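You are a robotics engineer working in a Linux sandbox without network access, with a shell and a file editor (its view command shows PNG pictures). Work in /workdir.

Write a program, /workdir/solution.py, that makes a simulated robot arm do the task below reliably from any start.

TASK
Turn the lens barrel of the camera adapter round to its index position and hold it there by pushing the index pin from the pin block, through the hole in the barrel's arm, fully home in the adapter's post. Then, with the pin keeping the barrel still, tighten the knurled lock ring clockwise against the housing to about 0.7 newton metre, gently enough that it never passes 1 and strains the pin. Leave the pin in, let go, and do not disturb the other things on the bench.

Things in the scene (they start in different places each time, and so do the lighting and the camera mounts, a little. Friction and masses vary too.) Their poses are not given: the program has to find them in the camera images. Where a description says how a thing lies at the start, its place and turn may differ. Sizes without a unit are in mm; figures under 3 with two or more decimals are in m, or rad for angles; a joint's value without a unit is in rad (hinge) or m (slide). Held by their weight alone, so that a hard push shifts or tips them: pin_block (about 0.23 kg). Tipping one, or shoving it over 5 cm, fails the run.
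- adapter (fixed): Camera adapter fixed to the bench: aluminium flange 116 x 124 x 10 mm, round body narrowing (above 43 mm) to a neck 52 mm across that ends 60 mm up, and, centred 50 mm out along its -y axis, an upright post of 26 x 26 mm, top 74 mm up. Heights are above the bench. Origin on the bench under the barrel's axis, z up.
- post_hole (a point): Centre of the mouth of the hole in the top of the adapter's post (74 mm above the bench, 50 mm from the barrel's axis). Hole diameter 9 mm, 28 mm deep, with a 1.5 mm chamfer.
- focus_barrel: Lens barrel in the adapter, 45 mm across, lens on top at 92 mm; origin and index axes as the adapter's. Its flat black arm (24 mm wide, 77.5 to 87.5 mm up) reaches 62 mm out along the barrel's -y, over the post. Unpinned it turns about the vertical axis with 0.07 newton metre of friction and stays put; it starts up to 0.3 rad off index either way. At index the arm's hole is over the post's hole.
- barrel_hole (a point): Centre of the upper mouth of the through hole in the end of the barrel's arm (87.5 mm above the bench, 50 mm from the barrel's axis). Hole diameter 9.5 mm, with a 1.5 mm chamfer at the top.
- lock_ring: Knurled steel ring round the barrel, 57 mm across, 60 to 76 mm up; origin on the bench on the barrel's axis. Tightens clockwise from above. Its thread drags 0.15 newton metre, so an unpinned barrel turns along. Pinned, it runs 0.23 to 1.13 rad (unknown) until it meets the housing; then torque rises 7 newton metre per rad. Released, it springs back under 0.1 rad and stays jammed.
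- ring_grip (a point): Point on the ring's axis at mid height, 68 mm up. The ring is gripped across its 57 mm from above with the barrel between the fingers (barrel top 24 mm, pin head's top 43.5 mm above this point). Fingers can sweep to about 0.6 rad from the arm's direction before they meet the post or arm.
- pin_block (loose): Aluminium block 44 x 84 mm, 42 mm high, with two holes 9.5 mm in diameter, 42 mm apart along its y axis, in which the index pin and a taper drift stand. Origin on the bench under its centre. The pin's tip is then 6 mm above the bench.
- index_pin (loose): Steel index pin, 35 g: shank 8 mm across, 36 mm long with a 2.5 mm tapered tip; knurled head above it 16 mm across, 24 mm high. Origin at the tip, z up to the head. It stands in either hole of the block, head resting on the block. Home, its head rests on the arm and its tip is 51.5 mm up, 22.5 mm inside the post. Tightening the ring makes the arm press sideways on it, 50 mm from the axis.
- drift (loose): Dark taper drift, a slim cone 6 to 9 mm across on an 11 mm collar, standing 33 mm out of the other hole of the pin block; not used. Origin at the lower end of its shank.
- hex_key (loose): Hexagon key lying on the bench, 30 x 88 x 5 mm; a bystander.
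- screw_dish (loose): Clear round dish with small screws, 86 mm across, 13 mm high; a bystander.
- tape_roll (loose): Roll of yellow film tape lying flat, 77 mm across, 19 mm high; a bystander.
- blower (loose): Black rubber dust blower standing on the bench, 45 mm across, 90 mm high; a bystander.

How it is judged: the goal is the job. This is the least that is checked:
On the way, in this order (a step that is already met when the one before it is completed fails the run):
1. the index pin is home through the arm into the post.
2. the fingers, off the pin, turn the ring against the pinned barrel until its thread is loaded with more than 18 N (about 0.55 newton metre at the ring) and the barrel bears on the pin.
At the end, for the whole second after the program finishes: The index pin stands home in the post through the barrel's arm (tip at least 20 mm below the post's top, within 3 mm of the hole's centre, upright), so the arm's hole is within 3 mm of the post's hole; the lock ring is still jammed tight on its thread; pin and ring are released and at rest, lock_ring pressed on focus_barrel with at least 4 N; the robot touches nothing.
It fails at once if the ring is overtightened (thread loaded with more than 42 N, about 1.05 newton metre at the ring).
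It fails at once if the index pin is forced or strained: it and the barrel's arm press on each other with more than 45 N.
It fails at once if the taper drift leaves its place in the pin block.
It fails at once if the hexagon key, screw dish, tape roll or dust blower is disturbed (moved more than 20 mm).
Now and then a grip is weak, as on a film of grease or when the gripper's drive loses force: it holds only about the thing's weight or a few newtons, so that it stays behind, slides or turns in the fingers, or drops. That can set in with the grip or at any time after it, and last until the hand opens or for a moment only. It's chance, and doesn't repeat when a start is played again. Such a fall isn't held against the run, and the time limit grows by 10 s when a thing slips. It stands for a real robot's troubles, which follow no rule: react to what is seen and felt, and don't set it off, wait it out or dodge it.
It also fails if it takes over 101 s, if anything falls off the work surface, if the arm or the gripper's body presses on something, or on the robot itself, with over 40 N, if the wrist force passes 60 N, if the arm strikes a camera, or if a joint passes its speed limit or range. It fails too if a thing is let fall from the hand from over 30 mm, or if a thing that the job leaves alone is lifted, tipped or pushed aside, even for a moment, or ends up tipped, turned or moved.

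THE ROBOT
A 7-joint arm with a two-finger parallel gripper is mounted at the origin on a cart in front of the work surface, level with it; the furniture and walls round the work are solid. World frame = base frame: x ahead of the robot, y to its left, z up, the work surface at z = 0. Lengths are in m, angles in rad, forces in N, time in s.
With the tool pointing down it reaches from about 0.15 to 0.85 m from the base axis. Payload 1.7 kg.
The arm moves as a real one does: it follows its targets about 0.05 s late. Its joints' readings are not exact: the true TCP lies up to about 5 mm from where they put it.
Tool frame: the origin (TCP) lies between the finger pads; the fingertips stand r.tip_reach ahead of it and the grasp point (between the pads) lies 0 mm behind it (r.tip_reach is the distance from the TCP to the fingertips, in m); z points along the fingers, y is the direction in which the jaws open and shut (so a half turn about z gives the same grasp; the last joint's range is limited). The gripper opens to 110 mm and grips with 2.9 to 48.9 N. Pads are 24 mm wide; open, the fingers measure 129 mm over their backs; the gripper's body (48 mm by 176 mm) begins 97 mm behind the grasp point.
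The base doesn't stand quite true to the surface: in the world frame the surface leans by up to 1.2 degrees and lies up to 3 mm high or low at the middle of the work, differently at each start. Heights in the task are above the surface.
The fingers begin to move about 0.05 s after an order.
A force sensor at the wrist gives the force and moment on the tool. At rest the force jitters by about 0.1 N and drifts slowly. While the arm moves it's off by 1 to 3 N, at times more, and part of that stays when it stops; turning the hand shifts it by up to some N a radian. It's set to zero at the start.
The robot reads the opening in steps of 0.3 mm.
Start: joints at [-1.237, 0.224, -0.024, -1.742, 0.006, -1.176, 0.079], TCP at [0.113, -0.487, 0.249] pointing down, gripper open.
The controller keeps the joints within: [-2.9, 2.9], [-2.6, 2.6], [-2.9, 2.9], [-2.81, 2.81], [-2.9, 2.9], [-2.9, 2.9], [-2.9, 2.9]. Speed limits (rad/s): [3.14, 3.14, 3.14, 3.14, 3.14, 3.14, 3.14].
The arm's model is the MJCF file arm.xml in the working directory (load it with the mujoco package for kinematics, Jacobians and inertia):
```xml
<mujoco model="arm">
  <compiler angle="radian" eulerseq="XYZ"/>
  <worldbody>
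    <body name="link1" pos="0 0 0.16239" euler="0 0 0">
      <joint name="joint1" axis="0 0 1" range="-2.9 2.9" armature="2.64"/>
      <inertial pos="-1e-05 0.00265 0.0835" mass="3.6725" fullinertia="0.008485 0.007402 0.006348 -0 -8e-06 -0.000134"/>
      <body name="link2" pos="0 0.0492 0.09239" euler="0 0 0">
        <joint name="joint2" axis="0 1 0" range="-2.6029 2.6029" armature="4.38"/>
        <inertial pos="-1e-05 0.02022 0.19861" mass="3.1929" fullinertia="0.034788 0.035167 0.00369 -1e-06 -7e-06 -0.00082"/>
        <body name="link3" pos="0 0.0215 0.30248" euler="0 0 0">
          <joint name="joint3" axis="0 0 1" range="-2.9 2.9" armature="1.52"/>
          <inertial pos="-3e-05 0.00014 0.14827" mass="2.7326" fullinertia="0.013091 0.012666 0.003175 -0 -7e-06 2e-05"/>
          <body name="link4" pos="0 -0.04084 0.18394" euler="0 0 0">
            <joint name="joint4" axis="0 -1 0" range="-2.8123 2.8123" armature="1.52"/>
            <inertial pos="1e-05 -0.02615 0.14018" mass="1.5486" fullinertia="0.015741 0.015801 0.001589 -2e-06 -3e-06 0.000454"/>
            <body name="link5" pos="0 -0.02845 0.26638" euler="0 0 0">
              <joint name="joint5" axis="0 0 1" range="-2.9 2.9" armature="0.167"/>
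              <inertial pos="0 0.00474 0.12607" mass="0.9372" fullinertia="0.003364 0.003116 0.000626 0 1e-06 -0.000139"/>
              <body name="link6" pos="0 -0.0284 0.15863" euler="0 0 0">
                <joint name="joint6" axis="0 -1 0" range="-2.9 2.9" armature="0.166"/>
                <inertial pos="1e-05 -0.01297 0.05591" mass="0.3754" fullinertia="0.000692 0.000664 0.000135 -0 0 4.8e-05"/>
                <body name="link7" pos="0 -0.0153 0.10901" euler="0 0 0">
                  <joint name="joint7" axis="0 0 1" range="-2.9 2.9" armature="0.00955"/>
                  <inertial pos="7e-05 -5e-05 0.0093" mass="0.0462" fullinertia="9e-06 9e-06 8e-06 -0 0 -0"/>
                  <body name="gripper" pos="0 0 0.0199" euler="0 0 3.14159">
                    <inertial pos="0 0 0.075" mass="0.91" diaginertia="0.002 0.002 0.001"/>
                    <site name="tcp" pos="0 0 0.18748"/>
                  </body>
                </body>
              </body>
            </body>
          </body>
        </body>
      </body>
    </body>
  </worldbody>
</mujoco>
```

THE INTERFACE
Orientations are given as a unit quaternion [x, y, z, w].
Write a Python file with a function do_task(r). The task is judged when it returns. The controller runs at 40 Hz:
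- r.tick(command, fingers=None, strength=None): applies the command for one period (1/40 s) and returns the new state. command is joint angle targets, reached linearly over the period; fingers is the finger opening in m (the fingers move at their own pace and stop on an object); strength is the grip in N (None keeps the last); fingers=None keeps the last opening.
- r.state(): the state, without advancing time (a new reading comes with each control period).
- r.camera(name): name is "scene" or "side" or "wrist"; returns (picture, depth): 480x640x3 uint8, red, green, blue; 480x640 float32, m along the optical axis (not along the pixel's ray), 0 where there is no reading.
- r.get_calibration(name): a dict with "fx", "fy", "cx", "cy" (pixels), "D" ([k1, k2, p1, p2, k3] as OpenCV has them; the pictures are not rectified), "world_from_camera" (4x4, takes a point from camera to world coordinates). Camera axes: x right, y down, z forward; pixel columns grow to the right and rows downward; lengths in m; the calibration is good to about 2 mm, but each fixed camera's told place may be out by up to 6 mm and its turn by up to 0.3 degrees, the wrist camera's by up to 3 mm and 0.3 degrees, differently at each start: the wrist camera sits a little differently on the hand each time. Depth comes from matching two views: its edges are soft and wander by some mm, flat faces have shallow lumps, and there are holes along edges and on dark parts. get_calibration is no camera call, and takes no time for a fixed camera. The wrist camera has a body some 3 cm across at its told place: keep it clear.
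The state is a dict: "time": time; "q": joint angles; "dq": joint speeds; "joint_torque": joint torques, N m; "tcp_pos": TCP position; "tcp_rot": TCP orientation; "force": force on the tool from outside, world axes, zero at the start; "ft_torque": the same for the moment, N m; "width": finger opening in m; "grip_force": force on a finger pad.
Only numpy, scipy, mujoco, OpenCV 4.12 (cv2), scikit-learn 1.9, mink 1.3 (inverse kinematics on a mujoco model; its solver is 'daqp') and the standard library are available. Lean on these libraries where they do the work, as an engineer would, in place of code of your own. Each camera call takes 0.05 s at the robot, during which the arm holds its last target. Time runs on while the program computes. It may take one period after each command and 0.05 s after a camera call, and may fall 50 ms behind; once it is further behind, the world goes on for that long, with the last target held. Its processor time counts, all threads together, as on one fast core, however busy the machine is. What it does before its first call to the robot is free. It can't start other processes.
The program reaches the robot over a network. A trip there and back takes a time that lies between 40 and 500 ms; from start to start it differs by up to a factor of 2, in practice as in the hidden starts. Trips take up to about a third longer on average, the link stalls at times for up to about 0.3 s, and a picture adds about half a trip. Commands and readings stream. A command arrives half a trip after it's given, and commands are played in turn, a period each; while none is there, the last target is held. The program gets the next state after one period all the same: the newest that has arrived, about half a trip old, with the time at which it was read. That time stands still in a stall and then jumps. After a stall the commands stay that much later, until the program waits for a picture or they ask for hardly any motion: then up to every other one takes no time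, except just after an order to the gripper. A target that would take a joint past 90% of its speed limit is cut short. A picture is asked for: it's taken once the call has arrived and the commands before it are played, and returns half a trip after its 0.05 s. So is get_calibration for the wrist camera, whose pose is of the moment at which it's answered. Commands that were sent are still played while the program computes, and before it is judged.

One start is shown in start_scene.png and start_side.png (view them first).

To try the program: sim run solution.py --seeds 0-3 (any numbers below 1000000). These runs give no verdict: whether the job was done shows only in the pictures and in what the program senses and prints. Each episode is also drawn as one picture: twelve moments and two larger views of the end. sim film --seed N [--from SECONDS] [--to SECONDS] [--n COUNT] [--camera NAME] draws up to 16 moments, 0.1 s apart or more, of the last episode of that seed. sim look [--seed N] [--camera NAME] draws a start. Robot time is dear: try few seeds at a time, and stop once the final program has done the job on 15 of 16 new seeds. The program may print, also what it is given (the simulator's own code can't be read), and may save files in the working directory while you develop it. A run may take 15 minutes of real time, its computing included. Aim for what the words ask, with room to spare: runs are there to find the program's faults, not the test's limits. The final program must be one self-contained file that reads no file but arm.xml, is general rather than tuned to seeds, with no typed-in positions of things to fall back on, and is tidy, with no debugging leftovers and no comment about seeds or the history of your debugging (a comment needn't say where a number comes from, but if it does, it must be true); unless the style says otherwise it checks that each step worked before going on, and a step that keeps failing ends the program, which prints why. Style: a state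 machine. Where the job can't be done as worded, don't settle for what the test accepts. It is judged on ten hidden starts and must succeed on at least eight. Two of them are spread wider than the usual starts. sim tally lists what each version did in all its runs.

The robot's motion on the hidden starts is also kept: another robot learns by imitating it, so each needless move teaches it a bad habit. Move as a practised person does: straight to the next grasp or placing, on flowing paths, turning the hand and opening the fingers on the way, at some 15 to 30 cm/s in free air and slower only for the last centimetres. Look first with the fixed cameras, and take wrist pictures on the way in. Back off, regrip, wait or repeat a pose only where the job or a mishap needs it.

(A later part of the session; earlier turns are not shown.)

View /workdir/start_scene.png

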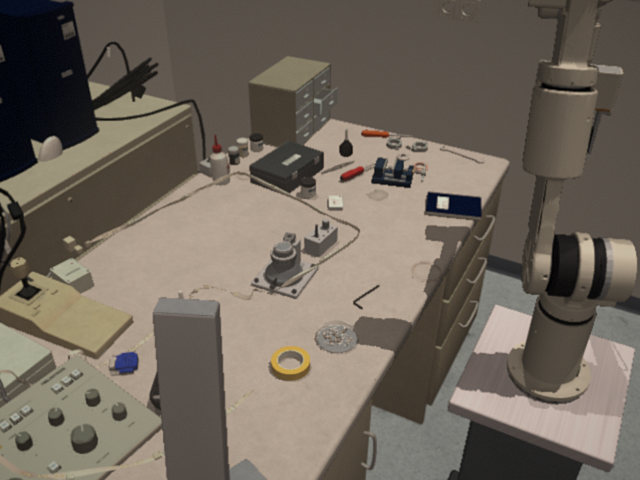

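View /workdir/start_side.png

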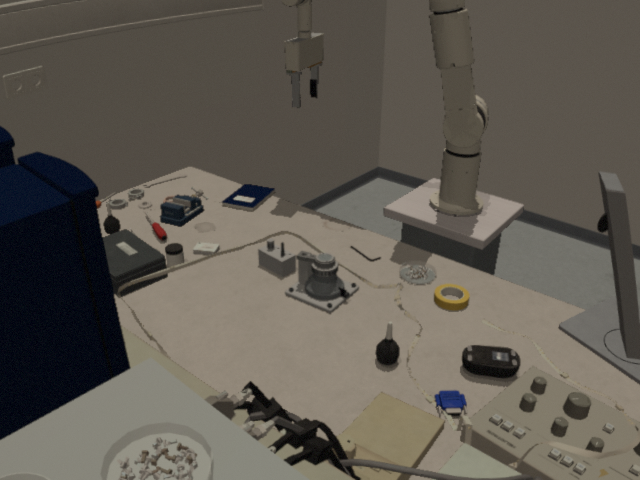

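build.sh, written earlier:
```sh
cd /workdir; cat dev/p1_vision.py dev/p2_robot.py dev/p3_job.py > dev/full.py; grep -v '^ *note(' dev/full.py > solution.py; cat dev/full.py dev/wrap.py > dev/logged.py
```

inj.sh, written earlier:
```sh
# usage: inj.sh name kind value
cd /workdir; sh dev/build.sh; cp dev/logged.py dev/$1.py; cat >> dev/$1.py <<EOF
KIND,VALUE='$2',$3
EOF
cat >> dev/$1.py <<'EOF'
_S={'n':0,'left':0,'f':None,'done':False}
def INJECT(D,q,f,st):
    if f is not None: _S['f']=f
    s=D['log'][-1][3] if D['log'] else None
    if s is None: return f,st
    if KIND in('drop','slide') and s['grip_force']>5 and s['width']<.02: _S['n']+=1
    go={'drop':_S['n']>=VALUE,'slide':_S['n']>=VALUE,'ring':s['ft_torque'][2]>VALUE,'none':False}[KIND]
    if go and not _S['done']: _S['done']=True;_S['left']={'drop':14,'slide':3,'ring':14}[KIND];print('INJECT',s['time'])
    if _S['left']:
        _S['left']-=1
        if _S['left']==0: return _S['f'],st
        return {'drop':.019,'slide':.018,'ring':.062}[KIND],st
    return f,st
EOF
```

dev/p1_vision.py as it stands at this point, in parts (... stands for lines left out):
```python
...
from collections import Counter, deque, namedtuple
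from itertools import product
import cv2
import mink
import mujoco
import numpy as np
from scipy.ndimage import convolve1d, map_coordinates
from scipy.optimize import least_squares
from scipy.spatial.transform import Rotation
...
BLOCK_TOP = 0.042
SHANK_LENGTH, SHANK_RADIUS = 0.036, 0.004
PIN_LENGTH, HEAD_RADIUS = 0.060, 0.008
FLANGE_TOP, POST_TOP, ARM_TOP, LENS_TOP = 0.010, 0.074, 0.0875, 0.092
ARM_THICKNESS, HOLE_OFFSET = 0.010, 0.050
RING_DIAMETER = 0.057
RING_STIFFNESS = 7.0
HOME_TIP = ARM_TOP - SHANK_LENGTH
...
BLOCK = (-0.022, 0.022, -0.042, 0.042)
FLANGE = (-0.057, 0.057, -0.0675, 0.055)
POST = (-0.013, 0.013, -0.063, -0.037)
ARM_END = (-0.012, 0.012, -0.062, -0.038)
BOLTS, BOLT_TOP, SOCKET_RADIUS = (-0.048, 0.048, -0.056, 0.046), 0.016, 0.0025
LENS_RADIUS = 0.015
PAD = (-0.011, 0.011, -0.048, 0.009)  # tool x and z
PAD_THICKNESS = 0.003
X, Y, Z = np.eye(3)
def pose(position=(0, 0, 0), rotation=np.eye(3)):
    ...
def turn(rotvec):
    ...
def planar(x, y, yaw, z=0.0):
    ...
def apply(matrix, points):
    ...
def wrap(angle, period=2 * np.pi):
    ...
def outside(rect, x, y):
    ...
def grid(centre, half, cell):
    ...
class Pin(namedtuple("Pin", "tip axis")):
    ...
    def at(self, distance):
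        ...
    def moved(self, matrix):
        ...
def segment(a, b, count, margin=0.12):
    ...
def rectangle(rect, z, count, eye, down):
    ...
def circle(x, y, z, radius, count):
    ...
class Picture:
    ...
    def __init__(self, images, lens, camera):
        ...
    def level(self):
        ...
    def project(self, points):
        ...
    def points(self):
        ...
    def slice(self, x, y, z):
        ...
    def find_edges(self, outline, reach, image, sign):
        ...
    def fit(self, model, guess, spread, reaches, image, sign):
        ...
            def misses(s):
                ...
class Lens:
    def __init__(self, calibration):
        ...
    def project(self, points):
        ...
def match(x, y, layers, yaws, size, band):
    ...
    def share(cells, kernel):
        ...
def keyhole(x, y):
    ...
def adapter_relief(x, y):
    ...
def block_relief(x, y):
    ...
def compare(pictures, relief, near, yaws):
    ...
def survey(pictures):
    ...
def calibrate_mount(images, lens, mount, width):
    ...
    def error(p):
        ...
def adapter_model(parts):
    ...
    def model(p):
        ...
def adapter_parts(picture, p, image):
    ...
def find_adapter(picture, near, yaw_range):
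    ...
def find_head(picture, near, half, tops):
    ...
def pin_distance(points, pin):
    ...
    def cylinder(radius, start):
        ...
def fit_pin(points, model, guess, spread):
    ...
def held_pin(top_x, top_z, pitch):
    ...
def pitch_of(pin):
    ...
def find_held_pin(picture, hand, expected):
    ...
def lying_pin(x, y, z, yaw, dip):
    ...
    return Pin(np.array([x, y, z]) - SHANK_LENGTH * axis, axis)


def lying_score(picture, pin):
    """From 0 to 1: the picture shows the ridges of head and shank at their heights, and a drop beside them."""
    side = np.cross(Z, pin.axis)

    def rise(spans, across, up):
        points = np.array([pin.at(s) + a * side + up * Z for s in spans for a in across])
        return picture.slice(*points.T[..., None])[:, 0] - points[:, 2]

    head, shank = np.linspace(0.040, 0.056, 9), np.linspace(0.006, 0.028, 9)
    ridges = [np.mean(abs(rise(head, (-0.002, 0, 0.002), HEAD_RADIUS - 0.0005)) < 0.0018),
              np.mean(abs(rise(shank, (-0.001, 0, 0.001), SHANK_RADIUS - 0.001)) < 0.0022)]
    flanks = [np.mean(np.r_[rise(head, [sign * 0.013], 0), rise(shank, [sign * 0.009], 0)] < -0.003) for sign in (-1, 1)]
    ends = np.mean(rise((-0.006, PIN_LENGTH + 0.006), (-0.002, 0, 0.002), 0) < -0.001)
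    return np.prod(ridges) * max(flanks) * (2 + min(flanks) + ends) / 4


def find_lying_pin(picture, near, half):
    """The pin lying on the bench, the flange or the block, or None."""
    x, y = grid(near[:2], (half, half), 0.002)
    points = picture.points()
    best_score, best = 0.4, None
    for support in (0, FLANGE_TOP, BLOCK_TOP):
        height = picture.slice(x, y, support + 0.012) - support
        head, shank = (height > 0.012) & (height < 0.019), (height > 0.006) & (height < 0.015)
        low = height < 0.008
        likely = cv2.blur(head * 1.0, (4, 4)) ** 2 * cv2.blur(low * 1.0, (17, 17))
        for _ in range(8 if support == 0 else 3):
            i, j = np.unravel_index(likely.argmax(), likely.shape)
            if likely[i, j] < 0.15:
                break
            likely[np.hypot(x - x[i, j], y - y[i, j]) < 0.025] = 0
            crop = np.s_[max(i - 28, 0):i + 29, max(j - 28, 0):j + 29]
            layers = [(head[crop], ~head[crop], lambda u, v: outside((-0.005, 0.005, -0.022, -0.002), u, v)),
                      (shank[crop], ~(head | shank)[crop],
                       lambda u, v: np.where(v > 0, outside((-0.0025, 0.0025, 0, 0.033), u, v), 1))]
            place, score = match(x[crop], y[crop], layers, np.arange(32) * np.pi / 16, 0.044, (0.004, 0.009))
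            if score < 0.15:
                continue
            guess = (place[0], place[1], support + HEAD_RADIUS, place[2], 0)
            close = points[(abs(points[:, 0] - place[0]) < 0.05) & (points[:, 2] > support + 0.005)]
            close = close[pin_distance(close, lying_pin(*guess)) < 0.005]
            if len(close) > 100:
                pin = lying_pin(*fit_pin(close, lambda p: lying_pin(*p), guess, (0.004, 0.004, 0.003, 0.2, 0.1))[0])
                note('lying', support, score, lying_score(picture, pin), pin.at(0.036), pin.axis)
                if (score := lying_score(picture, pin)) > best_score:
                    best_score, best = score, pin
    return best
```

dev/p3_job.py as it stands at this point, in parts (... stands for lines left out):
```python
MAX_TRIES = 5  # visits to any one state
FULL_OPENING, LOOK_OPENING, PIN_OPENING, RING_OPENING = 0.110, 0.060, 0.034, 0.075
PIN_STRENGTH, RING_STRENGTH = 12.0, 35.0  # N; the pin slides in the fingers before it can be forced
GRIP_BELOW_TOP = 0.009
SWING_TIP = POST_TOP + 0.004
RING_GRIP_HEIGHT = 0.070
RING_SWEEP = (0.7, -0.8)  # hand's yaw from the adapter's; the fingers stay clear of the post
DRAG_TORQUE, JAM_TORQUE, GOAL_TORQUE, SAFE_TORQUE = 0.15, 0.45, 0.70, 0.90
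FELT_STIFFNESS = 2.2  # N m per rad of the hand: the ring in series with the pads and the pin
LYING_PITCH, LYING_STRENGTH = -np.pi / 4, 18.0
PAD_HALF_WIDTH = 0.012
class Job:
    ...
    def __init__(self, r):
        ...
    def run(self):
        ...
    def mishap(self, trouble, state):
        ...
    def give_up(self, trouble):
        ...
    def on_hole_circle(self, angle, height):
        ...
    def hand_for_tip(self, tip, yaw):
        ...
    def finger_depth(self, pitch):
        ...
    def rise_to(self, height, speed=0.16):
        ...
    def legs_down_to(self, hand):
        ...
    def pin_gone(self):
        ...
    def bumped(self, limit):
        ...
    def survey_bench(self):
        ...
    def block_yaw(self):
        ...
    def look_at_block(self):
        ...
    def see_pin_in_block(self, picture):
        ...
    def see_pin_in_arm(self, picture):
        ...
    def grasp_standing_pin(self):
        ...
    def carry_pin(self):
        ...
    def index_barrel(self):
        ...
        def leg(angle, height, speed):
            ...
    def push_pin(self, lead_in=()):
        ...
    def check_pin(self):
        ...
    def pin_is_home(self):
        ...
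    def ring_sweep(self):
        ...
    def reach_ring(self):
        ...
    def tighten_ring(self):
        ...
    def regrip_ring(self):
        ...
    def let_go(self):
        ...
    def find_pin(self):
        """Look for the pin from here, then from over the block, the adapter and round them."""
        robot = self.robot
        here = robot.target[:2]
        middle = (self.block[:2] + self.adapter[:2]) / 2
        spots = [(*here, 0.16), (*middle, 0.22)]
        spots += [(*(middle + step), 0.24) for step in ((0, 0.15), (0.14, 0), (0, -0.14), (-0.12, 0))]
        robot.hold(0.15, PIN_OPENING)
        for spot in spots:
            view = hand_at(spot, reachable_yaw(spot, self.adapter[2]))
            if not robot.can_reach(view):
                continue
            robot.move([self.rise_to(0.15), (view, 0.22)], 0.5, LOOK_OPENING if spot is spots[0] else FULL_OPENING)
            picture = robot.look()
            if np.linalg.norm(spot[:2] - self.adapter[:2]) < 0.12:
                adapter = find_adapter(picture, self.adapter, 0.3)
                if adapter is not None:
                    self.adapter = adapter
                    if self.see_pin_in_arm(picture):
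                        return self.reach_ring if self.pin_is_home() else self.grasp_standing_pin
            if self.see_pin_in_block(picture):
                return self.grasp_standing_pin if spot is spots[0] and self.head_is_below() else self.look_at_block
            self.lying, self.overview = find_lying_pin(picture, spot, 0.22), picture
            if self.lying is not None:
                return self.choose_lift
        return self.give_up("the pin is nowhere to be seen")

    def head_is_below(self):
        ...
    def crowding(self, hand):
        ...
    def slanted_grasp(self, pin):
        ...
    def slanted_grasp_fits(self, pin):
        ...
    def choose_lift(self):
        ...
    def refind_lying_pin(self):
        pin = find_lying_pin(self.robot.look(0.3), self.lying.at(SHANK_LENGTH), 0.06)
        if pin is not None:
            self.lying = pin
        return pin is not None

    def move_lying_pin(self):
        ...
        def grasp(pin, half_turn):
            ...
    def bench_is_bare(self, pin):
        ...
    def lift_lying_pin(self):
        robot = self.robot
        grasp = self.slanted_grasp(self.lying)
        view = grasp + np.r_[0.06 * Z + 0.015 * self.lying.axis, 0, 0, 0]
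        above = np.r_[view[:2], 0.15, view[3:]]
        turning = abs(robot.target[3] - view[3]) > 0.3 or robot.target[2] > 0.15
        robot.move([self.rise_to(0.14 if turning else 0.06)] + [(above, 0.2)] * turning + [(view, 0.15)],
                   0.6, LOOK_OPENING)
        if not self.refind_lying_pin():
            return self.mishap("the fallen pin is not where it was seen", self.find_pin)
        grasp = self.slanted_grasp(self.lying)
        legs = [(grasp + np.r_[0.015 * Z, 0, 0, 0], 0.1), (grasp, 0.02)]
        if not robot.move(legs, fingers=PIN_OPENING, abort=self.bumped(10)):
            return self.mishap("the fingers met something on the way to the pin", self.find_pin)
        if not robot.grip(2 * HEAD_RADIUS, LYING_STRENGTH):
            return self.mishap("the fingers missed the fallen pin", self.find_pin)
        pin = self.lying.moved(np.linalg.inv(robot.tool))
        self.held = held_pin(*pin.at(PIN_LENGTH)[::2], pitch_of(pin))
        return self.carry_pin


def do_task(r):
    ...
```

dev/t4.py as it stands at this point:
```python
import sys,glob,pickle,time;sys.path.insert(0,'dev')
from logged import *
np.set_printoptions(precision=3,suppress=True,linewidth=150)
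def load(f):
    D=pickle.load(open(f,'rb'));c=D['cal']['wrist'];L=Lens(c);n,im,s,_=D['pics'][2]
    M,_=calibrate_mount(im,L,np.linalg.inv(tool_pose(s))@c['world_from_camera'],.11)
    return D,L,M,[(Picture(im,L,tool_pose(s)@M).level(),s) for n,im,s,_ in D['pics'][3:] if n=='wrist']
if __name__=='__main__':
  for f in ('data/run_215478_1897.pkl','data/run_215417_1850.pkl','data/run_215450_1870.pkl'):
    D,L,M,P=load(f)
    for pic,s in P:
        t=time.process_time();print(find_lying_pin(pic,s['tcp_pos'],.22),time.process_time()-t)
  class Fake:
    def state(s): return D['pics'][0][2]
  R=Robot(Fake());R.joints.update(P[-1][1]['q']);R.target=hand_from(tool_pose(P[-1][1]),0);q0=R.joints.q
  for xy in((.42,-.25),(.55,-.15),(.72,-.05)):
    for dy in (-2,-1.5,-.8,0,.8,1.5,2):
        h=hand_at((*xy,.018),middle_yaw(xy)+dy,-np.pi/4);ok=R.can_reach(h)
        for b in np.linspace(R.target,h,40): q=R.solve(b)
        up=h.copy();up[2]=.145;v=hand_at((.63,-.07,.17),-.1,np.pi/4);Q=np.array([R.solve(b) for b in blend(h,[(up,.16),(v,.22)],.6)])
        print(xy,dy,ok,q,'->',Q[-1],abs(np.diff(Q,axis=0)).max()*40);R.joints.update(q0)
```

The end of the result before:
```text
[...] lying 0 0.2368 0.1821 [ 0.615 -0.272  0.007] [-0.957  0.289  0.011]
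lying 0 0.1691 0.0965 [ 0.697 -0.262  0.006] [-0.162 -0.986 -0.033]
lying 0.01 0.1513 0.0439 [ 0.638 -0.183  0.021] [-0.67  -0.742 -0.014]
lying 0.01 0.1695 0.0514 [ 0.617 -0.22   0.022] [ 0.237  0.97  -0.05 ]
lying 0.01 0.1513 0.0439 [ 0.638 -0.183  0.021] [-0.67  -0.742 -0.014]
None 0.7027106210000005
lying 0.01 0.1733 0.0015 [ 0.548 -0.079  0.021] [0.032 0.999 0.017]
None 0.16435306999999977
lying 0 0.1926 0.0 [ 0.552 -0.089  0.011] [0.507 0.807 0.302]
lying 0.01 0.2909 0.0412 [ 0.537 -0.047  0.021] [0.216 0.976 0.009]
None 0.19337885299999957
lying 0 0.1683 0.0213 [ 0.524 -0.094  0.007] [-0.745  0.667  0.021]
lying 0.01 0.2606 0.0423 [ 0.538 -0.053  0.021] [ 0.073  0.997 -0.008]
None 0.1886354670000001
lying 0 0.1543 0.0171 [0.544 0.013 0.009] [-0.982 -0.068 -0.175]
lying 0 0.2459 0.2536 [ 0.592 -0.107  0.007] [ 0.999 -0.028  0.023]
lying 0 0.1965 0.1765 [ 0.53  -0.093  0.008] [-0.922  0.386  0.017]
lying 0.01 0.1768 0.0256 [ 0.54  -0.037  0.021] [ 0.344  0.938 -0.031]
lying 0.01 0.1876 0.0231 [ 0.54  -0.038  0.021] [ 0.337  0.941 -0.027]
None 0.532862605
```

```bash
cd /workdir; export OMP_NUM_THREADS=1 OPENBLAS_NUM_THREADS=1; cat > dev/t5.py <<'E'
from t4 import *
np.set_printoptions(precision=0,linewidth=200)
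D,L,M,P=load('data/run_215478_1897.pkl');pic=P[3][0]
pin=Pin(np.array([0.729, 0.038, 0.008]),np.array([-0.541,0.841,0]));side=np.cross(Z,pin.axis)
for a in np.arange(-.014,.0141,.002):
    p=np.array([pin.at(s)+a*side+.005*Z for s in np.arange(-.008,.07,.003)]);print(pic.slice(*p.T[...,None])[:,0]*1e3)
z=cv2.applyColorMap(np.clip(np.nan_to_num(pic.height)/.03*255,0,255).astype(np.uint8),cv2.COLORMAP_TURBO)
cv2.imwrite('pics/a.png',np.hstack([z,D['pics'][-1][1][0][...,::-1]]))
E
python dev/t5.py
```

View /workdir/pics/a.png

```text
[191. 192. 192.  nan  nan 190. 189. 189.  nan 188. 188. 185. 186. 173.  nan   2.   0.  -1.   0.   0.   0.   2.  -1.   0.   0.   1.  -1.]
[190.  nan  nan  nan  nan 188. 187. 187.  nan 186. 184. 184. 171.  nan   7.  -0.  -0.   1.   1.   0.   1.   1.  -0.  -0.  -0.   1.   0.]
[190. 189. 188. 188.  nan 187. 184. 184. 184. 182. 182. 181. 155.  28.  -0.   1.   0.   1.   0.   0.  -0.   1.   0.   2.   1.   1.  -1.]
[187. 185. 187. 185.  nan 184. 182. 180. 181. 181. 180.  nan  nan   0.   1.   0.   3.   5.   6.   5.   2.  -0.  -0.   0.  -0.  -0.   1.]
[185. 183. 184.  nan  nan 181. 179. 179. 179. 177. 168.  nan   5.   1.   5.   4.  11.  13.  15.  14.  12.   7.   7.   2.   1.   1.  -0.]
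[181. 182. 182. 179. 179. 178. 177. 176. 176. 174. 142.  17.  -0.   5.   9.  13.  15.  15.  17.  15.  15.  15.  14.   4.  -0.  nan   0.]
[180. 179. 179. 177. 177. 176. 174. 172. 171. 157.  nan   5.   3.   7.  11.  14.  18.  17.  16.  15.  15.  15.  16.   9.   0.   0.   1.]
[177. 175. 175. 175. 172. 171. 171. 171. 155.  nan  12.   8.   9.  10.  12.  14.  17.  17.  17.  15.  15.  16.  16.   6.  -2.  -0.   1.]
[173. 173.  nan 170. 170. 169. 168. 160.  nan  14.  13.  12.  12.  11.  12.  15.  16.  15.  14.  14.  15.  16.  15.   5.   0.  -1.   1.]
[170. 169. 168. 168. 167. 167. 164.  nan  17.  10.  11.  10.  11.  11.  12.  16.  15.  14.  15.  14.  14.  14.  12.   2.   0.  -0.   1.]
[166. 165. 165. 163. 155. 154. 137.  42.   6.   4.   6.   7.   8.   8.  10.  14.  14.  15.  15.  13.  13.  13.   9.  -1.   0.  -0.   0.]
[162. 148. 143. 119.  nan  74.  31.   2.   1.   1.   0.   1.   3.   8.  12.  12.  14.  13.  13.  13.  12.  11.   5.   1.   1.  -0.  -0.]
[112.  43.  30.  20.   7.   4.  -0.   0.  -0.   0.  -1.   1.   1.   4.   7.   8.  10.  10.  10.  12.   9.   5.   1.   1.   0.   0.   0.]
[12.  4. -1.  2. -1.  1. -0.  1. -0.  1.  1. -0.  0.  1.  2.  3.  3.  2.  4.  2.  2.  1. -1. -0.  0.  1. -0.]
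[-1.  1. -0.  0. -0. -0. -0. -0. -0.  0. -0.  0. -0. -1. -0.  1.  0.  1.  1.  1.  0.  1. -1.  1.  1. -0. -0.]
```

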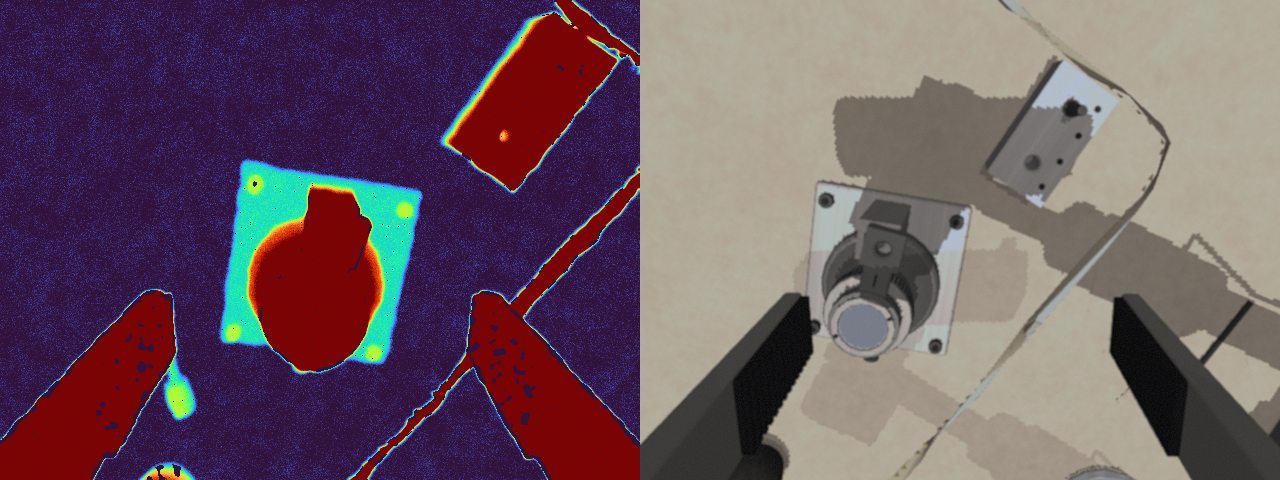

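```bash
cd /workdir; export OMP_NUM_THREADS=1 OPENBLAS_NUM_THREADS=1; python - <<'E'
s=open('dev/p1_vision.py').read()
a=s.index("    def rise(spans");b=s.index("def find_lying_pin")
s=s[:a]+'''    def share(spans, across, up, low, high):
        """Of the samples that the fingers do not hide, how many are seen between `low` and `high`."""
        points = np.array([pin.at(s) + a * side + up * Z for s in spans for a in across])
        rise = picture.slice(*points.T[..., None])[:, 0] - points[:, 2]
        return (np.sum((rise > low) & (rise < high)) + 0.5 * np.sum(~(rise < 0.09))) / len(points)

    head, shank = np.linspace(0.039, 0.056, 9), np.linspace(0.006, 0.028, 9)
    ridges = (share(head, (-0.002, 0, 0.002), HEAD_RADIUS, -0.0025, 0.0015)
              * share(shank, (-0.001, 0, 0.001), SHANK_RADIUS, -0.0035, 0.0015))
    flanks = [share(head, [sign * 0.014], 0, -1, -0.003) * share(shank, [sign * 0.01], 0, -1, -0.003) for sign in (-1, 1)]
    ends = share((-0.007, PIN_LENGTH + 0.007), (-0.002, 0, 0.002), 0, -1, -0.002)
    return ridges * max(flanks) * (1 + min(flanks) + ends) / 3


'''+s[b:]
s=s.replace("def find_lying_pin(picture, near, half):","def find_lying_pin(picture, near, half, adapter):").replace("best_score, best = 0.4, None","best_score, best = 0.3, None\n    bolts = apply(planar(*adapter[:3]), list(product(BOLTS[:2], BOLTS[2:], [0])))\n    off_bolts = np.all([np.hypot(x - bolt[0], y - bolt[1]) > 0.011 for bolt in bolts], axis=0)")
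s=s.replace("head, shank = (height > 0.012) & (height < 0.019), (height > 0.006) & (height < 0.015)","head = (height > 0.012) & (height < 0.019) & off_bolts\n        shank = (height > 0.006) & (height < 0.015)")
open('dev/p1_vision.py','w').write(s)
s=open('dev/p3_job.py').read()
s=s.replace("spot, 0.22), picture","spot, 0.22, self.adapter), picture").replace("self.lying.at(SHANK_LENGTH), 0.06)","self.lying.at(SHANK_LENGTH), 0.06, self.adapter)")
open('dev/p3_job.py','w').write(s)
s=open('dev/t4.py').read()
s=s.replace("    for pic,s in P:","    A=survey([Picture(im,Lens(D['cal'][n]),D['cal'][n]['world_from_camera']).level() for n,im,_,_ in D['pics'][:2]])[0];A=find_adapter(P[-1][0],A,.4)\n    for pic,s in P:").replace(",.22),time",",.22,A),time")
open('dev/t4.py','w').write(s)
E
sh dev/build.sh; python dev/t4.py | grep -v '\->'; sh dev/inj.sh i3 drop 55; sim run dev/i3.py --seeds 8 | cut -c1-200
```

```text
adapter [ 0.648 -0.044  0.228 -0.092] 0.8475 77
None 0.08789949099999994
lying 0.01 0.1627 0.0144 [ 0.68  -0.06   0.021] [ 0.184  0.982 -0.042]
lying 0.01 0.2008 0.0144 [ 0.68  -0.06   0.021] [ 0.184  0.982 -0.042]
lying 0.01 0.1517 0.0103 [ 0.615 -0.056  0.021] [ 0.616 -0.785 -0.064]
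None 0.3481688220000001
lying 0 0.4821 0.4583 [0.709 0.068 0.008] [-0.541  0.841 -0.012]
Pin(tip=array([0.729, 0.037, 0.008]), axis=array([-0.541,  0.841, -0.012])) 0.369277206
lying 0 0.4093 0.4088 [0.709 0.067 0.008] [-0.538  0.843 -0.01 ]
lying 0.01 0.157 0.0293 [ 0.68  -0.062  0.021] [ 0.235  0.971 -0.036]
Pin(tip=array([0.729, 0.037, 0.008]), axis=array([-0.538,  0.843, -0.01 ])) 0.394370635
lying 0.01 0.2399 0.0658 [ 0.627 -0.073  0.021] [-0.596  0.803 -0.022]
None 0.17162695800000005
adapter [ 0.652 -0.217 -0.106  0.233] 0.6958 84
lying 0.01 0.1983 0.0823 [ 0.616 -0.214  0.021] [ 0.21  -0.977 -0.043]
lying 0.01 0.2372 0.0704 [ 0.616 -0.216  0.021] [ 0.317  0.948 -0.044]
None 0.3411307539999999
lying 0 0.188 0.0504 [ 0.636 -0.35   0.007] [ 0.99   0.072 -0.121]
lying 0.01 0.1919 0.0 [ 0.504 -0.219  0.022] [-0.488 -0.871  0.055]
None 0.4191138030000001
lying 0 0.162 0.0002 [ 0.512 -0.202  0.012] [0.267 0.961 0.075]
lying 0 0.1752 0.1494 [ 0.647 -0.351  0.007] [-0.985  0.089 -0.147]
None 0.4568765380000004
lying 0.01 0.1513 0.0384 [ 0.638 -0.183  0.021] [-0.67  -0.742 -0.014]
lying 0.01 0.1695 0.038 [ 0.617 -0.22   0.022] [ 0.237  0.97  -0.05 ]
lying 0.01 0.1513 0.0384 [ 0.638 -0.183  0.021] [-0.67  -0.742 -0.014]
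None 0.39334408399999976
adapter [ 0.575 -0.043 -0.228 -0.172] 0.7774 70
lying 0.01 0.1733 0.0 [ 0.548 -0.079  0.021] [0.032 0.999 0.017]
None 0.1671922229999998
lying 0.01 0.2909 0.048 [ 0.537 -0.047  0.021] [0.216 0.976 0.009]
None 0.09715135200000002
lying 0.01 0.2606 0.0312 [ 0.538 -0.053  0.021] [ 0.073  0.997 -0.008]
None 0.09790164299999926
lying 0.01 0.1768 0.0274 [ 0.54  -0.037  0.021] [ 0.344  0.938 -0.031]
lying 0.01 0.1876 0.016 [ 0.54  -0.038  0.021] [ 0.337  0.941 -0.027]
None 0.2699358310000006
seed 8: stopped at 26.69 s: the program stopped with an error, or used up its computing time (26.69 s, 2.65 s of it while the program computed)
  peaks (forces smoothed over 0.04 s; joint_speed as a share of its limit): {'wrist_N': 1.38, 'joint_speed': 0.38}
  printed:
    Traceback (most recent call last):
      File "/workdir/dev/i3.py", line 1103, in do_task
        try: _do(W())
             ~~~^^^^^
      File "/workdir/dev/i3.py", line 1082, in do_task
        Job(r).run()
        ~~~~~~~~~~^^
      File "/workdir/dev/i3.py", line 686, in run
        state = state()
      File "/workdir/dev/i3.py", line 1066, in lift_lying_pin
        robot.move([self.rise_to(0.14 if turning else 0.06)] + [(above, 0.2)] * turning + [(view, 0.15)],
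                                                               ~~~~~~~~~~~~~~~^~~~~~~~~
    TypeError: can't multiply sequence by non-int of type 'numpy.bool'
    survey_bench 0.0
    [array([ 0.652 , -0.04  ,  0.1963]), array([ 0.584 , -0.196 ,  2.9452])] 1.0 [0.0009 0.0013 0.0009]
    look_at_block 0.0
    head [ 0.586  -0.1714] 0.0659 0.9119
    grasp_standing_pin 5.2
    carry_pin 6.7583
    INJECT 8.1083
    9.1 s: the pin slipped from the fingers
    find_pin 9.1
    adapter [ 0.6484 -0.0433  0.2254 -0.1033] 0.8487 107
    adapter [ 0.6481 -0.0436  0.2258 -0.087 ] 0.8791 76
    lying 0.01 0.2106 0.037 [ 0.6283 -0.074   0.0215] [-0.5907  0.8059 -0.0392]
    lying 0.01 0.2106 0.037 [ 0.6283 -0.074   0.0215] [-0.5907  0.8059 -0.0392]
    adapter [ 0.6488 -0.043   0.2234 -0.0987] 0.9196 53
    lying 0 0.1641 0.0859 [0.4411 0.2381 0.011 ] [0.9981 0.0618 0.0059]
    lying 0.042 0.2558 0.0658 [0.594  0.1043 0.0521] [0.5186 0.8549 0.0142]
    lying 0 0.8686 0.8477 [ 0.8781 -0.0239  0.0076] [-0.9679 -0.2506  0.0171]
    lying 0.01 0.2667 0.0671 [ 0.6799 -0.0619  0.0209] [ 0.2296  0.9725 -0.0398]
    lying 0.01 0.1773 0.0617 [ 0.6843 -0.0502  0.0207] [-0.4438 -0.8951 -0.0429]
    lying 0.01 0.2667 0.0671 [ 0.6799 -0.0619  0.0209] [ 0.2296  0.9725 -0.0398]
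    choose_lift 17.2583
    move_lying_pin 17.2583
    lying 0 0.7273 0.963 [ 0.8763 -0.024   0.0081] [-0.9622 -0.2723  0.0074]
    lift_lying_pin 26.575
    data/run_215712_2112.pkl
seed 8 drawn, picture: /workdir/pics/film_23_8.png
1 run
```

View /workdir/pics/film_23_8.png

```bash
cd /workdir; python - <<'E'
s=open('dev/p3_job.py').read()
s=s.replace('''        above = np.r_[view[:2], 0.15, view[3:]]
        turning = abs(robot.target[3] - view[3]) > 0.3 or robot.target[2] > 0.15
        robot.move([self.rise_to(0.14 if turning else 0.06)] + [(above, 0.2)] * turning + [(view, 0.15)],
                   0.6, LOOK_OPENING)
''','''        legs = [self.rise_to(view[2]), (view, 0.15)]
        if abs(robot.target[3] - view[3]) > 0.3 or np.linalg.norm(robot.target[:2] - view[:2]) > 0.05:
            legs[:1] = [self.rise_to(0.13), (np.r_[view[:2], 0.14, view[3:]], 0.2)]
        robot.move(legs, 0.6, LOOK_OPENING)
''')
open('dev/p3_job.py','w').write(s)
E
sh dev/inj.sh i3 drop 42; sim run dev/i3.py --seeds 10-11 | cut -c1-200 | grep -v 'lying 0.* 0\.[01][0-9]* \['
```

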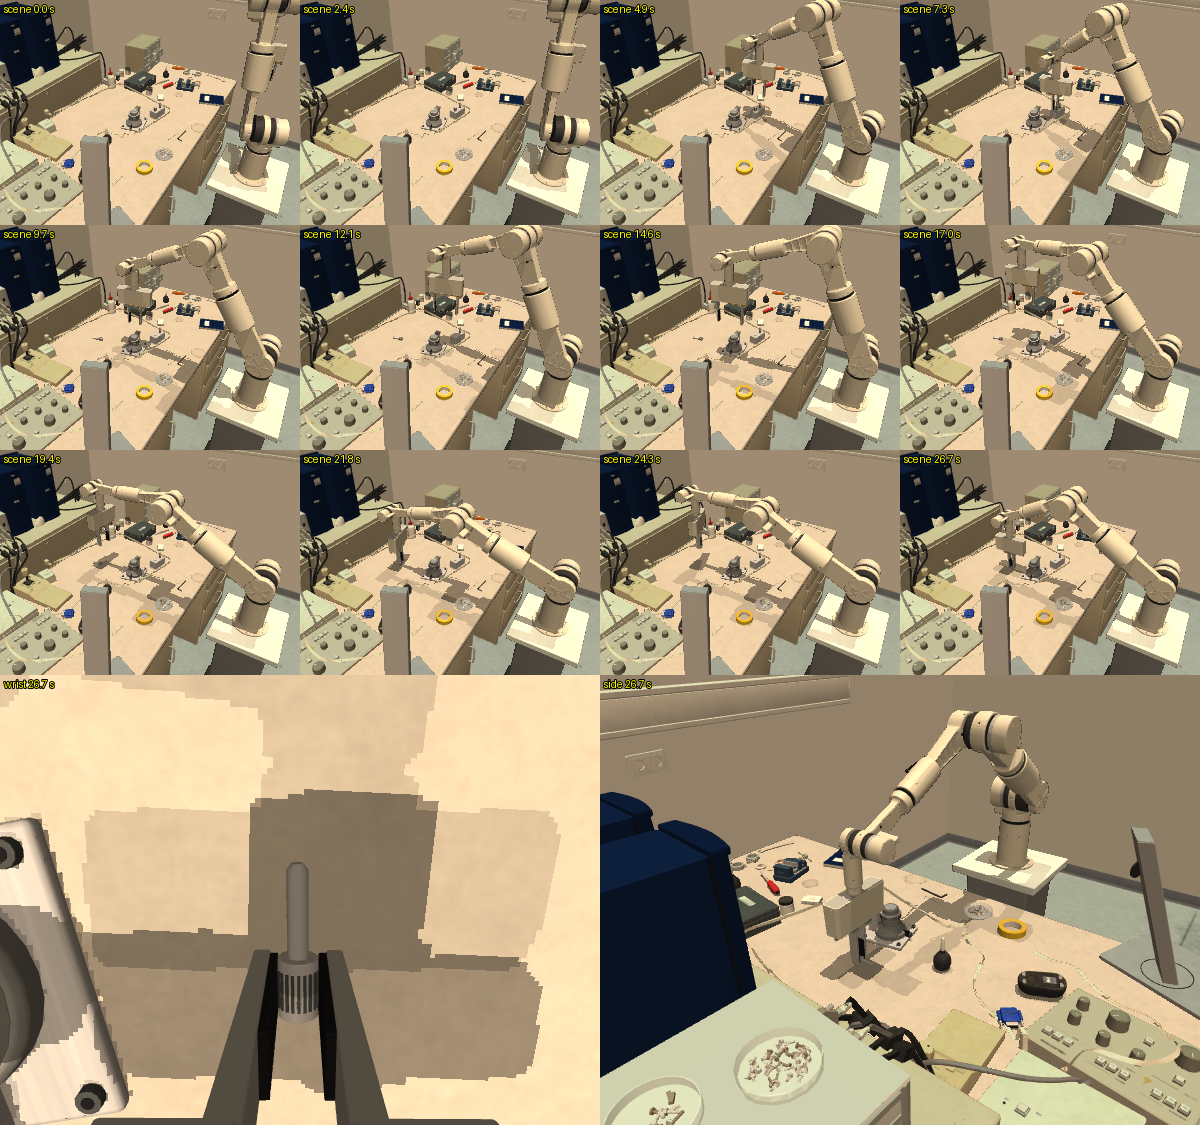

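```text
seed 10: ran (47.38 s, 1.52 s of it while the program computed)
  peaks (forces smoothed over 0.04 s; joint_speed as a share of its limit): {'wrist_N': 7.02, 'joint_speed': 0.4}
  printed:
    survey_bench 0.0
    [array([ 0.6   , -0.112 , -0.3927]), array([ 0.572 , -0.26  ,  0.3927])] 1.0 [ 0.002   0.0018 -0.0013]
    look_at_block 0.0
    head [ 0.579 -0.287] 0.0656 0.8238
    grasp_standing_pin 5.125
    carry_pin 6.7
    INJECT 7.7083
    9.2 s: the pin slipped from the fingers
    find_pin 9.15
    adapter [ 0.6007 -0.1187 -0.2844  0.0558] 0.8199 120
    lying 0 0.5162 0.5178 [ 0.4948 -0.1743  0.0077] [-0.9986 -0.0529  0.0093]
    choose_lift 10.3917
    move_lying_pin 10.3917
    lying 0 0.5214 0.745 [ 0.495  -0.1739  0.0079] [-0.998  -0.063   0.0077]
    lift_lying_pin 20.625
    lying 0 0.8703 0.9815 [ 0.4641 -0.0253  0.0082] [ 0.4291 -0.9033  0.0028]
    lying 0 0.8703 0.9815 [ 0.4641 -0.0253  0.0082] [ 0.4291 -0.9033  0.0028]
    carry_pin 28.85
    adapter [ 0.6016 -0.1166 -0.2872  0.059 ] 0.8336 51
    held [0.0118 0.0038 0.787 ] 0.8742 1835
    held [0.0118 0.0038 0.7816]
    index_barrel 33.175
    check_pin 36.3083
    adapter [ 0.6011 -0.1182 -0.2848  0.021 ] 0.8183 123
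    head [ 0.5874 -0.1665] 0.1112 0.8653
    reach_ring 38.4667
    tighten_ring 40.2
    torque 0.6908 0.768 [ 0.9114  0.0644 -5.7052] [ 0.      0.     -0.0004]
    let_go 44.3
    head [ 0.5846 -0.1661] 0.1115 0.9326
    Done: the pin is home and the ring is tight.
    data/run_215779_2161.pkl
seed 11: ran (45.24 s, 1.19 s of it while the program computed)
  peaks (forces smoothed over 0.04 s; joint_speed as a share of its limit): {'wrist_N': 13.35, 'joint_speed': 0.47}
  printed:
    survey_bench 0.0
    [array([ 0.644 ,  0.012 , -0.3927]), array([ 0.348 , -0.332 ,  2.3562])] 0.9857 [ 0.0027 -0.0002 -0.0007]
    look_at_block 0.0
    head [ 0.3296 -0.349 ] 0.0659 0.8497
    grasp_standing_pin 4.2917
    carry_pin 5.8
    INJECT 6.825
    7.8 s: the pin slipped from the fingers
    find_pin 7.7833
    lying 0 0.8108 1.0 [ 0.4159 -0.2628  0.0076] [-0.4803 -0.8771  0.003 ]
    choose_lift 9.05
    move_lying_pin 9.05
    lying 0 0.8179 1.0 [ 0.4163 -0.2632  0.0079] [-0.4724 -0.8813  0.0096]
    lift_lying_pin 18.5417
    lying 0 0.7577 1.0 [ 0.4169 -0.2313  0.0079] [0.5873 0.8093 0.0075]
    lying 0 0.7704 1.0 [ 0.4169 -0.2313  0.0079] [0.5873 0.8093 0.0075]
    carry_pin 23.6
    adapter [ 0.6456  0.0152 -0.3812  0.2347] 0.7438 74
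    held [0.0111 0.0035 0.7712] 0.8468 1821
    held [0.0105 0.0029 0.7779]
    index_barrel 29.6417
    check_pin 33.025
    adapter [ 0.6454  0.0136 -0.3817  0.0188] 0.8312 98
    head [ 0.6268 -0.0331] 0.1112 0.8808
    reach_ring 35.2917
    tighten_ring 37.0417
    torque 0.6912 0.9152 [  6.4398   0.5383 -11.0513] [ 0.0002  0.     -0.0011]
    let_go 42.1417
    head [ 0.6239 -0.031 ] 0.1116 0.8808
    Done: the pin is home and the ring is tight.
    data/run_215776_2162.pkl
seed 10 drawn, picture: /workdir/pics/film_25_10.png
seed 11 drawn, picture: /workdir/pics/film_25_11.png
2 run
```

View /workdir/pics/film_25_11.png

```bash
cd /workdir; python - <<'E'
s=open('dev/inj.sh').read()
s=s.replace("    if KIND in('drop','slide') and","    if KIND in('drop','slide') and sum(p[0]=='wrist' for p in D['pics'])>=AFTER and").replace("KIND,VALUE='$2',$3","KIND,VALUE,AFTER='$2',$3,${4:-0}")
open('dev/inj.sh','w').write(s)
E
sh dev/inj.sh i1 drop 32 3; sh dev/inj.sh i2 drop 14 3; sh dev/inj.sh i3 slide 45; sh dev/inj.sh i4 drop 2 3
for i in 1 2 3 4; do sim run dev/i$i.py --seeds $((i+11)) | cut -c1-200 | grep -v 'lying 0.* 0\.[01][0-9]* \['; done
```

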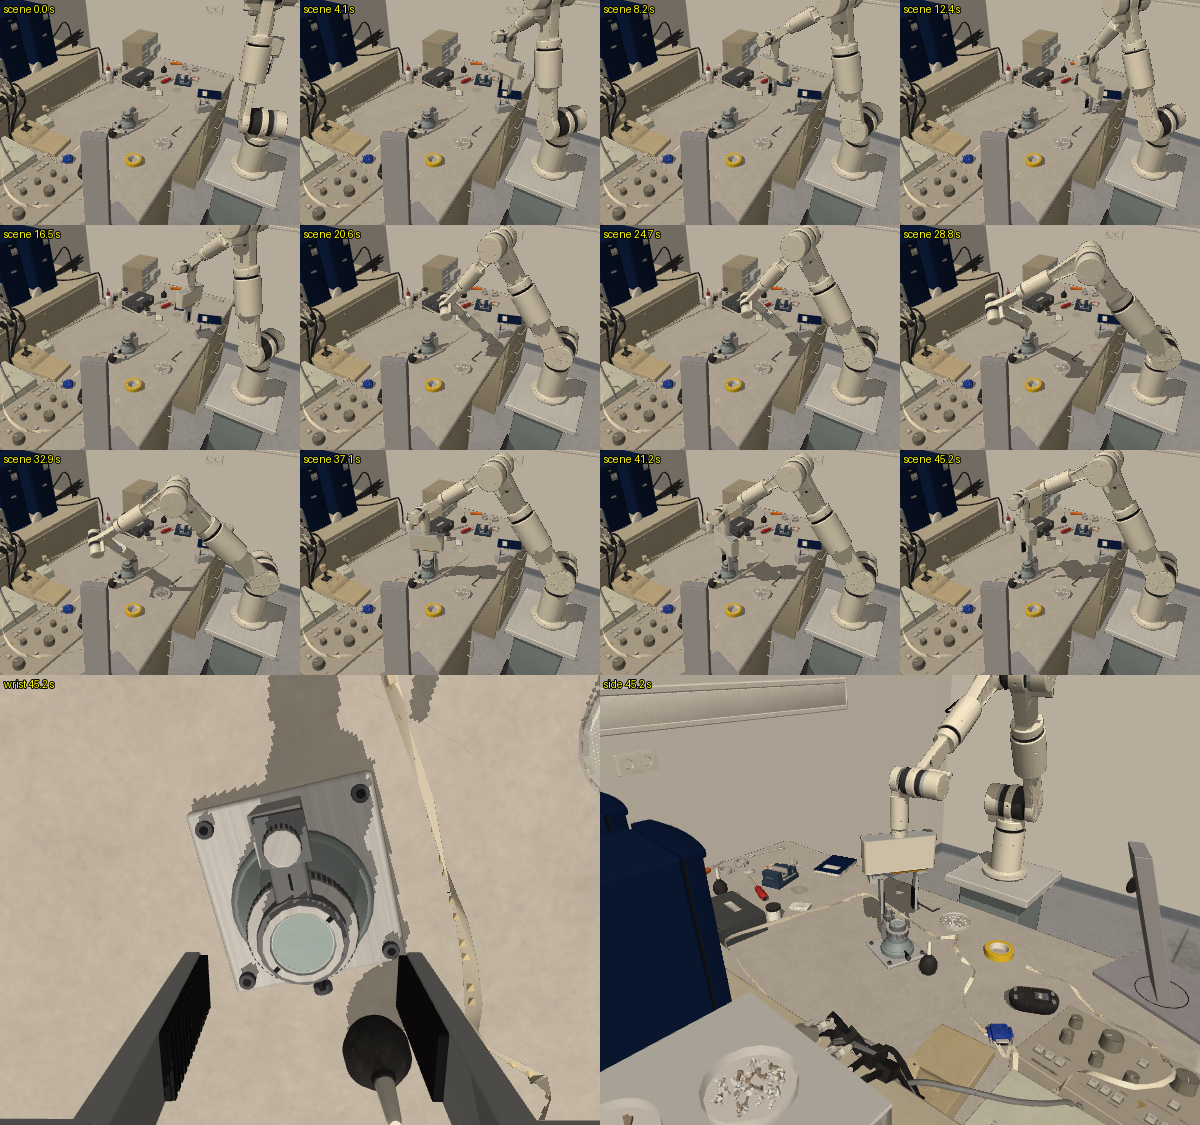

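```text
seed 12: ran (22.52 s, 0.63 s of it while the program computed)
  peaks (forces smoothed over 0.04 s; joint_speed as a share of its limit): {'wrist_N': 14.51, 'joint_speed': 0.34}
  printed:
    survey_bench 0.0
    [array([ 0.704 , -0.036 , -0.1963]), array([ 0.576, -0.268,  0.   ])] 0.9857 [-0.0006 -0.0002  0.0022]
    look_at_block 0.0
    head [ 0.5739 -0.2899] 0.0661 0.8653
    grasp_standing_pin 5.3083
    carry_pin 6.925
    adapter [ 0.7083 -0.0403 -0.2632 -0.1805] 0.8042 71
    held [-0.0003 -0.0088 -0.0045] 0.9019 2323
    held [-0.0004 -0.0088  0.    ]
    index_barrel 9.8667
    INJECT 10.7667
    check_pin 12.6917
    adapter [ 0.7081 -0.0402 -0.2628  0.0226] 0.77 115
    head [ 0.6952 -0.0886] 0.1114 0.9275
    reach_ring 13.6917
    tighten_ring 15.0333
    torque 0.6919 0.6504 [  7.4839  -0.0146 -11.7291] [ 0.0003  0.     -0.001 ]
    let_go 19.375
    head [ 0.6931 -0.0877] 0.1118 0.886
    Done: the pin is home and the ring is tight.
    data/run_215845_2247.pkl
seed 12 drawn, picture: /workdir/pics/film_26_12.png
1 run
seed 13: ran (22.17 s, 0.61 s of it while the program computed)
  peaks (forces smoothed over 0.04 s; joint_speed as a share of its limit): {'wrist_N': 9.96, 'joint_speed': 0.34}
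  printed:
    survey_bench 0.0
    [array([ 0.668 , -0.14  , -0.1963]), array([ 0.484 , -0.264 ,  2.9452])] 1.0 [ 0.0007 -0.0012  0.0018]
    look_at_block 0.0
    head [ 0.4829 -0.2902] 0.0662 0.9171
    grasp_standing_pin 4.275
    carry_pin 5.7417
    adapter [ 0.6759 -0.1463 -0.1962  0.0334] 0.9135 73
    held [-0.0004 -0.0089  0.0093] 0.8902 2294
    held [ 0.     -0.0089  0.    ]
    index_barrel 8.35
    INJECT 8.7833
    9.5 s: the pin slipped from the fingers
    find_pin 9.4917
    adapter [ 0.6756 -0.1465 -0.1971  0.0334] 0.8435 104
    head [ 0.6675 -0.1959] 0.1121 0.9378
    reach_ring 10.875
    tighten_ring 12.8833
    torque 0.6871 1.0318 [2.3275 1.9367 2.3221] [ 0.0001  0.     -0.001 ]
    let_go 19.2083
    head [ 0.6638 -0.1951] 0.1124 0.9585
    Done: the pin is home and the ring is tight.
    data/run_215886_2279.pkl
seed 13 drawn, picture: /workdir/pics/film_27_13.png
1 run
seed 14: ran (63.21 s, 4.24 s of it while the program computed)
  peaks (forces smoothed over 0.04 s; joint_speed as a share of its limit): {'wrist_N': 9.41, 'joint_speed': 0.45}
  printed:
    survey_bench 0.0
    [array([ 0.6   , -0.016 ,  0.3927]), array([ 0.564 , -0.368 ,  2.9452])] 0.9929 [ 0.0016 -0.0011  0.0008]
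    look_at_block 0.0
    head [ 0.5567 -0.3906] 0.0664 0.9016
    grasp_standing_pin 5.0833
    carry_pin 6.6667
    INJECT 7.7667
    8.5 s: the pin slipped from the fingers
    find_pin 8.5083
    lying 0 0.6035 0.2928 [ 0.5812 -0.2491  0.0079] [0.1954 0.9806 0.0147]
    lying 0 0.1608 0.3276 [ 0.6606 -0.0463  0.0072] [ 0.1504 -0.9883  0.0264]
    choose_lift 9.8333
    move_lying_pin 9.8333
    12.3 s: the fallen pin is not where it was seen
    find_pin 12.3
    adapter [ 0.6007 -0.0187  0.2826  0.1593] 0.8079 63
    lying 0 0.2712 0.2232 [ 0.5819 -0.248   0.0076] [0.194  0.981  0.0041]
    adapter [ 0.6015 -0.0189  0.2811  0.1579] 0.7318 91
    lying 0 0.8056 0.5761 [ 0.5812 -0.2476  0.0077] [0.2218 0.975  0.0136]
    choose_lift 24.1167
    move_lying_pin 24.1167
    lying 0 0.5465 0.7004 [ 0.5811 -0.2505  0.008 ] [0.2174 0.9761 0.0049]
    lift_lying_pin 35.825
    lying 0 0.8132 0.9444 [ 0.5806 -0.1575  0.008 ] [ 0.361  -0.9324  0.0164]
    lying 0 0.5488 0.9444 [ 0.5805 -0.1575  0.008 ] [ 0.3637 -0.9314  0.0176]
    carry_pin 40.8167
    adapter [ 0.6018 -0.0183  0.2822  0.1527] 0.7492 59
    held [0.0103 0.0026 0.7801] 0.8457 1903
    held [0.0107 0.0029 0.7689]
    index_barrel 44.675
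    check_pin 47.95
    adapter [ 0.6009 -0.0175  0.2858  0.008 ] 0.7638 83
    head [ 0.6152 -0.0661] 0.1121 0.9378
    reach_ring 50.225
    tighten_ring 51.875
    torque 0.6866 1.3423 [ 3.3843 -3.3487  5.2929] [ 0.     -0.     -0.0008]
    let_go 59.9417
    head [ 0.6127 -0.068 ] 0.1126 0.9016
    Done: the pin is home and the ring is tight.
    data/run_215981_2300.pkl
seed 14 drawn, picture: /workdir/pics/film_28_14.png
1 run
seed 15: ran (58.08 s, 2.51 s of it while the program computed)
  peaks (forces smoothed over 0.04 s; joint_speed as a share of its limit): {'wrist_N': 10.39, 'joint_speed': 0.36}
  printed:
    survey_bench 0.0
    [array([ 0.572 , -0.024 , -0.3927]), array([ 0.484 , -0.344 ,  0.1963])] 0.9929 [-0.0006  0.0025  0.002 ]
    look_at_block 0.0
    head [ 0.4935 -0.3722] 0.0658 0.8964
    grasp_standing_pin 4.975
    7.8 s: the grip on the pin is weak
    grasp_standing_pin 7.775
    carry_pin 8.7833
    adapter [ 0.5768 -0.0291 -0.3703 -0.1521] 0.8221 72
    held [-0.0002 -0.0088  0.0058] 0.8657 2324
    held [-0.0003 -0.0088  0.    ]
    index_barrel 12.1583
    INJECT 12.275
    13.2 s: the pin slipped from the fingers
    find_pin 13.15
    adapter [ 0.5765 -0.0293 -0.3697 -0.1531] 0.7695 104
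    adapter [ 0.5768 -0.0293 -0.3686 -0.143 ] 0.8255 69
    lying 0 0.8364 0.8519 [0.6669 0.0809 0.0074] [-0.6236 -0.7817  0.0042]
    choose_lift 19.1167
    move_lying_pin 19.1167
    lying 0 0.9005 0.9276 [0.6664 0.0823 0.0078] [-0.6194 -0.7851  0.0026]
    lift_lying_pin 29.4083
    lying 0 0.6822 0.9259 [0.5466 0.1704 0.0079] [ 0.1955 -0.9804  0.0227]
    carry_pin 38.0083
    adapter [ 0.5773 -0.0272 -0.3718 -0.1548] 0.7829 51
    held [0.0112 0.0033 0.7799] 0.8525 1953
    held [0.0115 0.0036 0.7627]
    index_barrel 42.25
    check_pin 45.5
    adapter [ 0.5766 -0.0283 -0.3679 -0.0044] 0.8269 103
    head [ 0.5591 -0.0749] 0.1112 0.9016
    reach_ring 47.775
    tighten_ring 49.4917
    torque 0.6904 0.8243 [ 3.0038 -1.159  -0.2657] [ 0.      0.     -0.0009]
    let_go 54.8083
    head [ 0.5555 -0.0747] 0.1116 0.9223
    Done: the pin is home and the ring is tight.
    data/run_216067_2321.pkl
seed 15 drawn, picture: /workdir/pics/film_29_15.png
1 run
```

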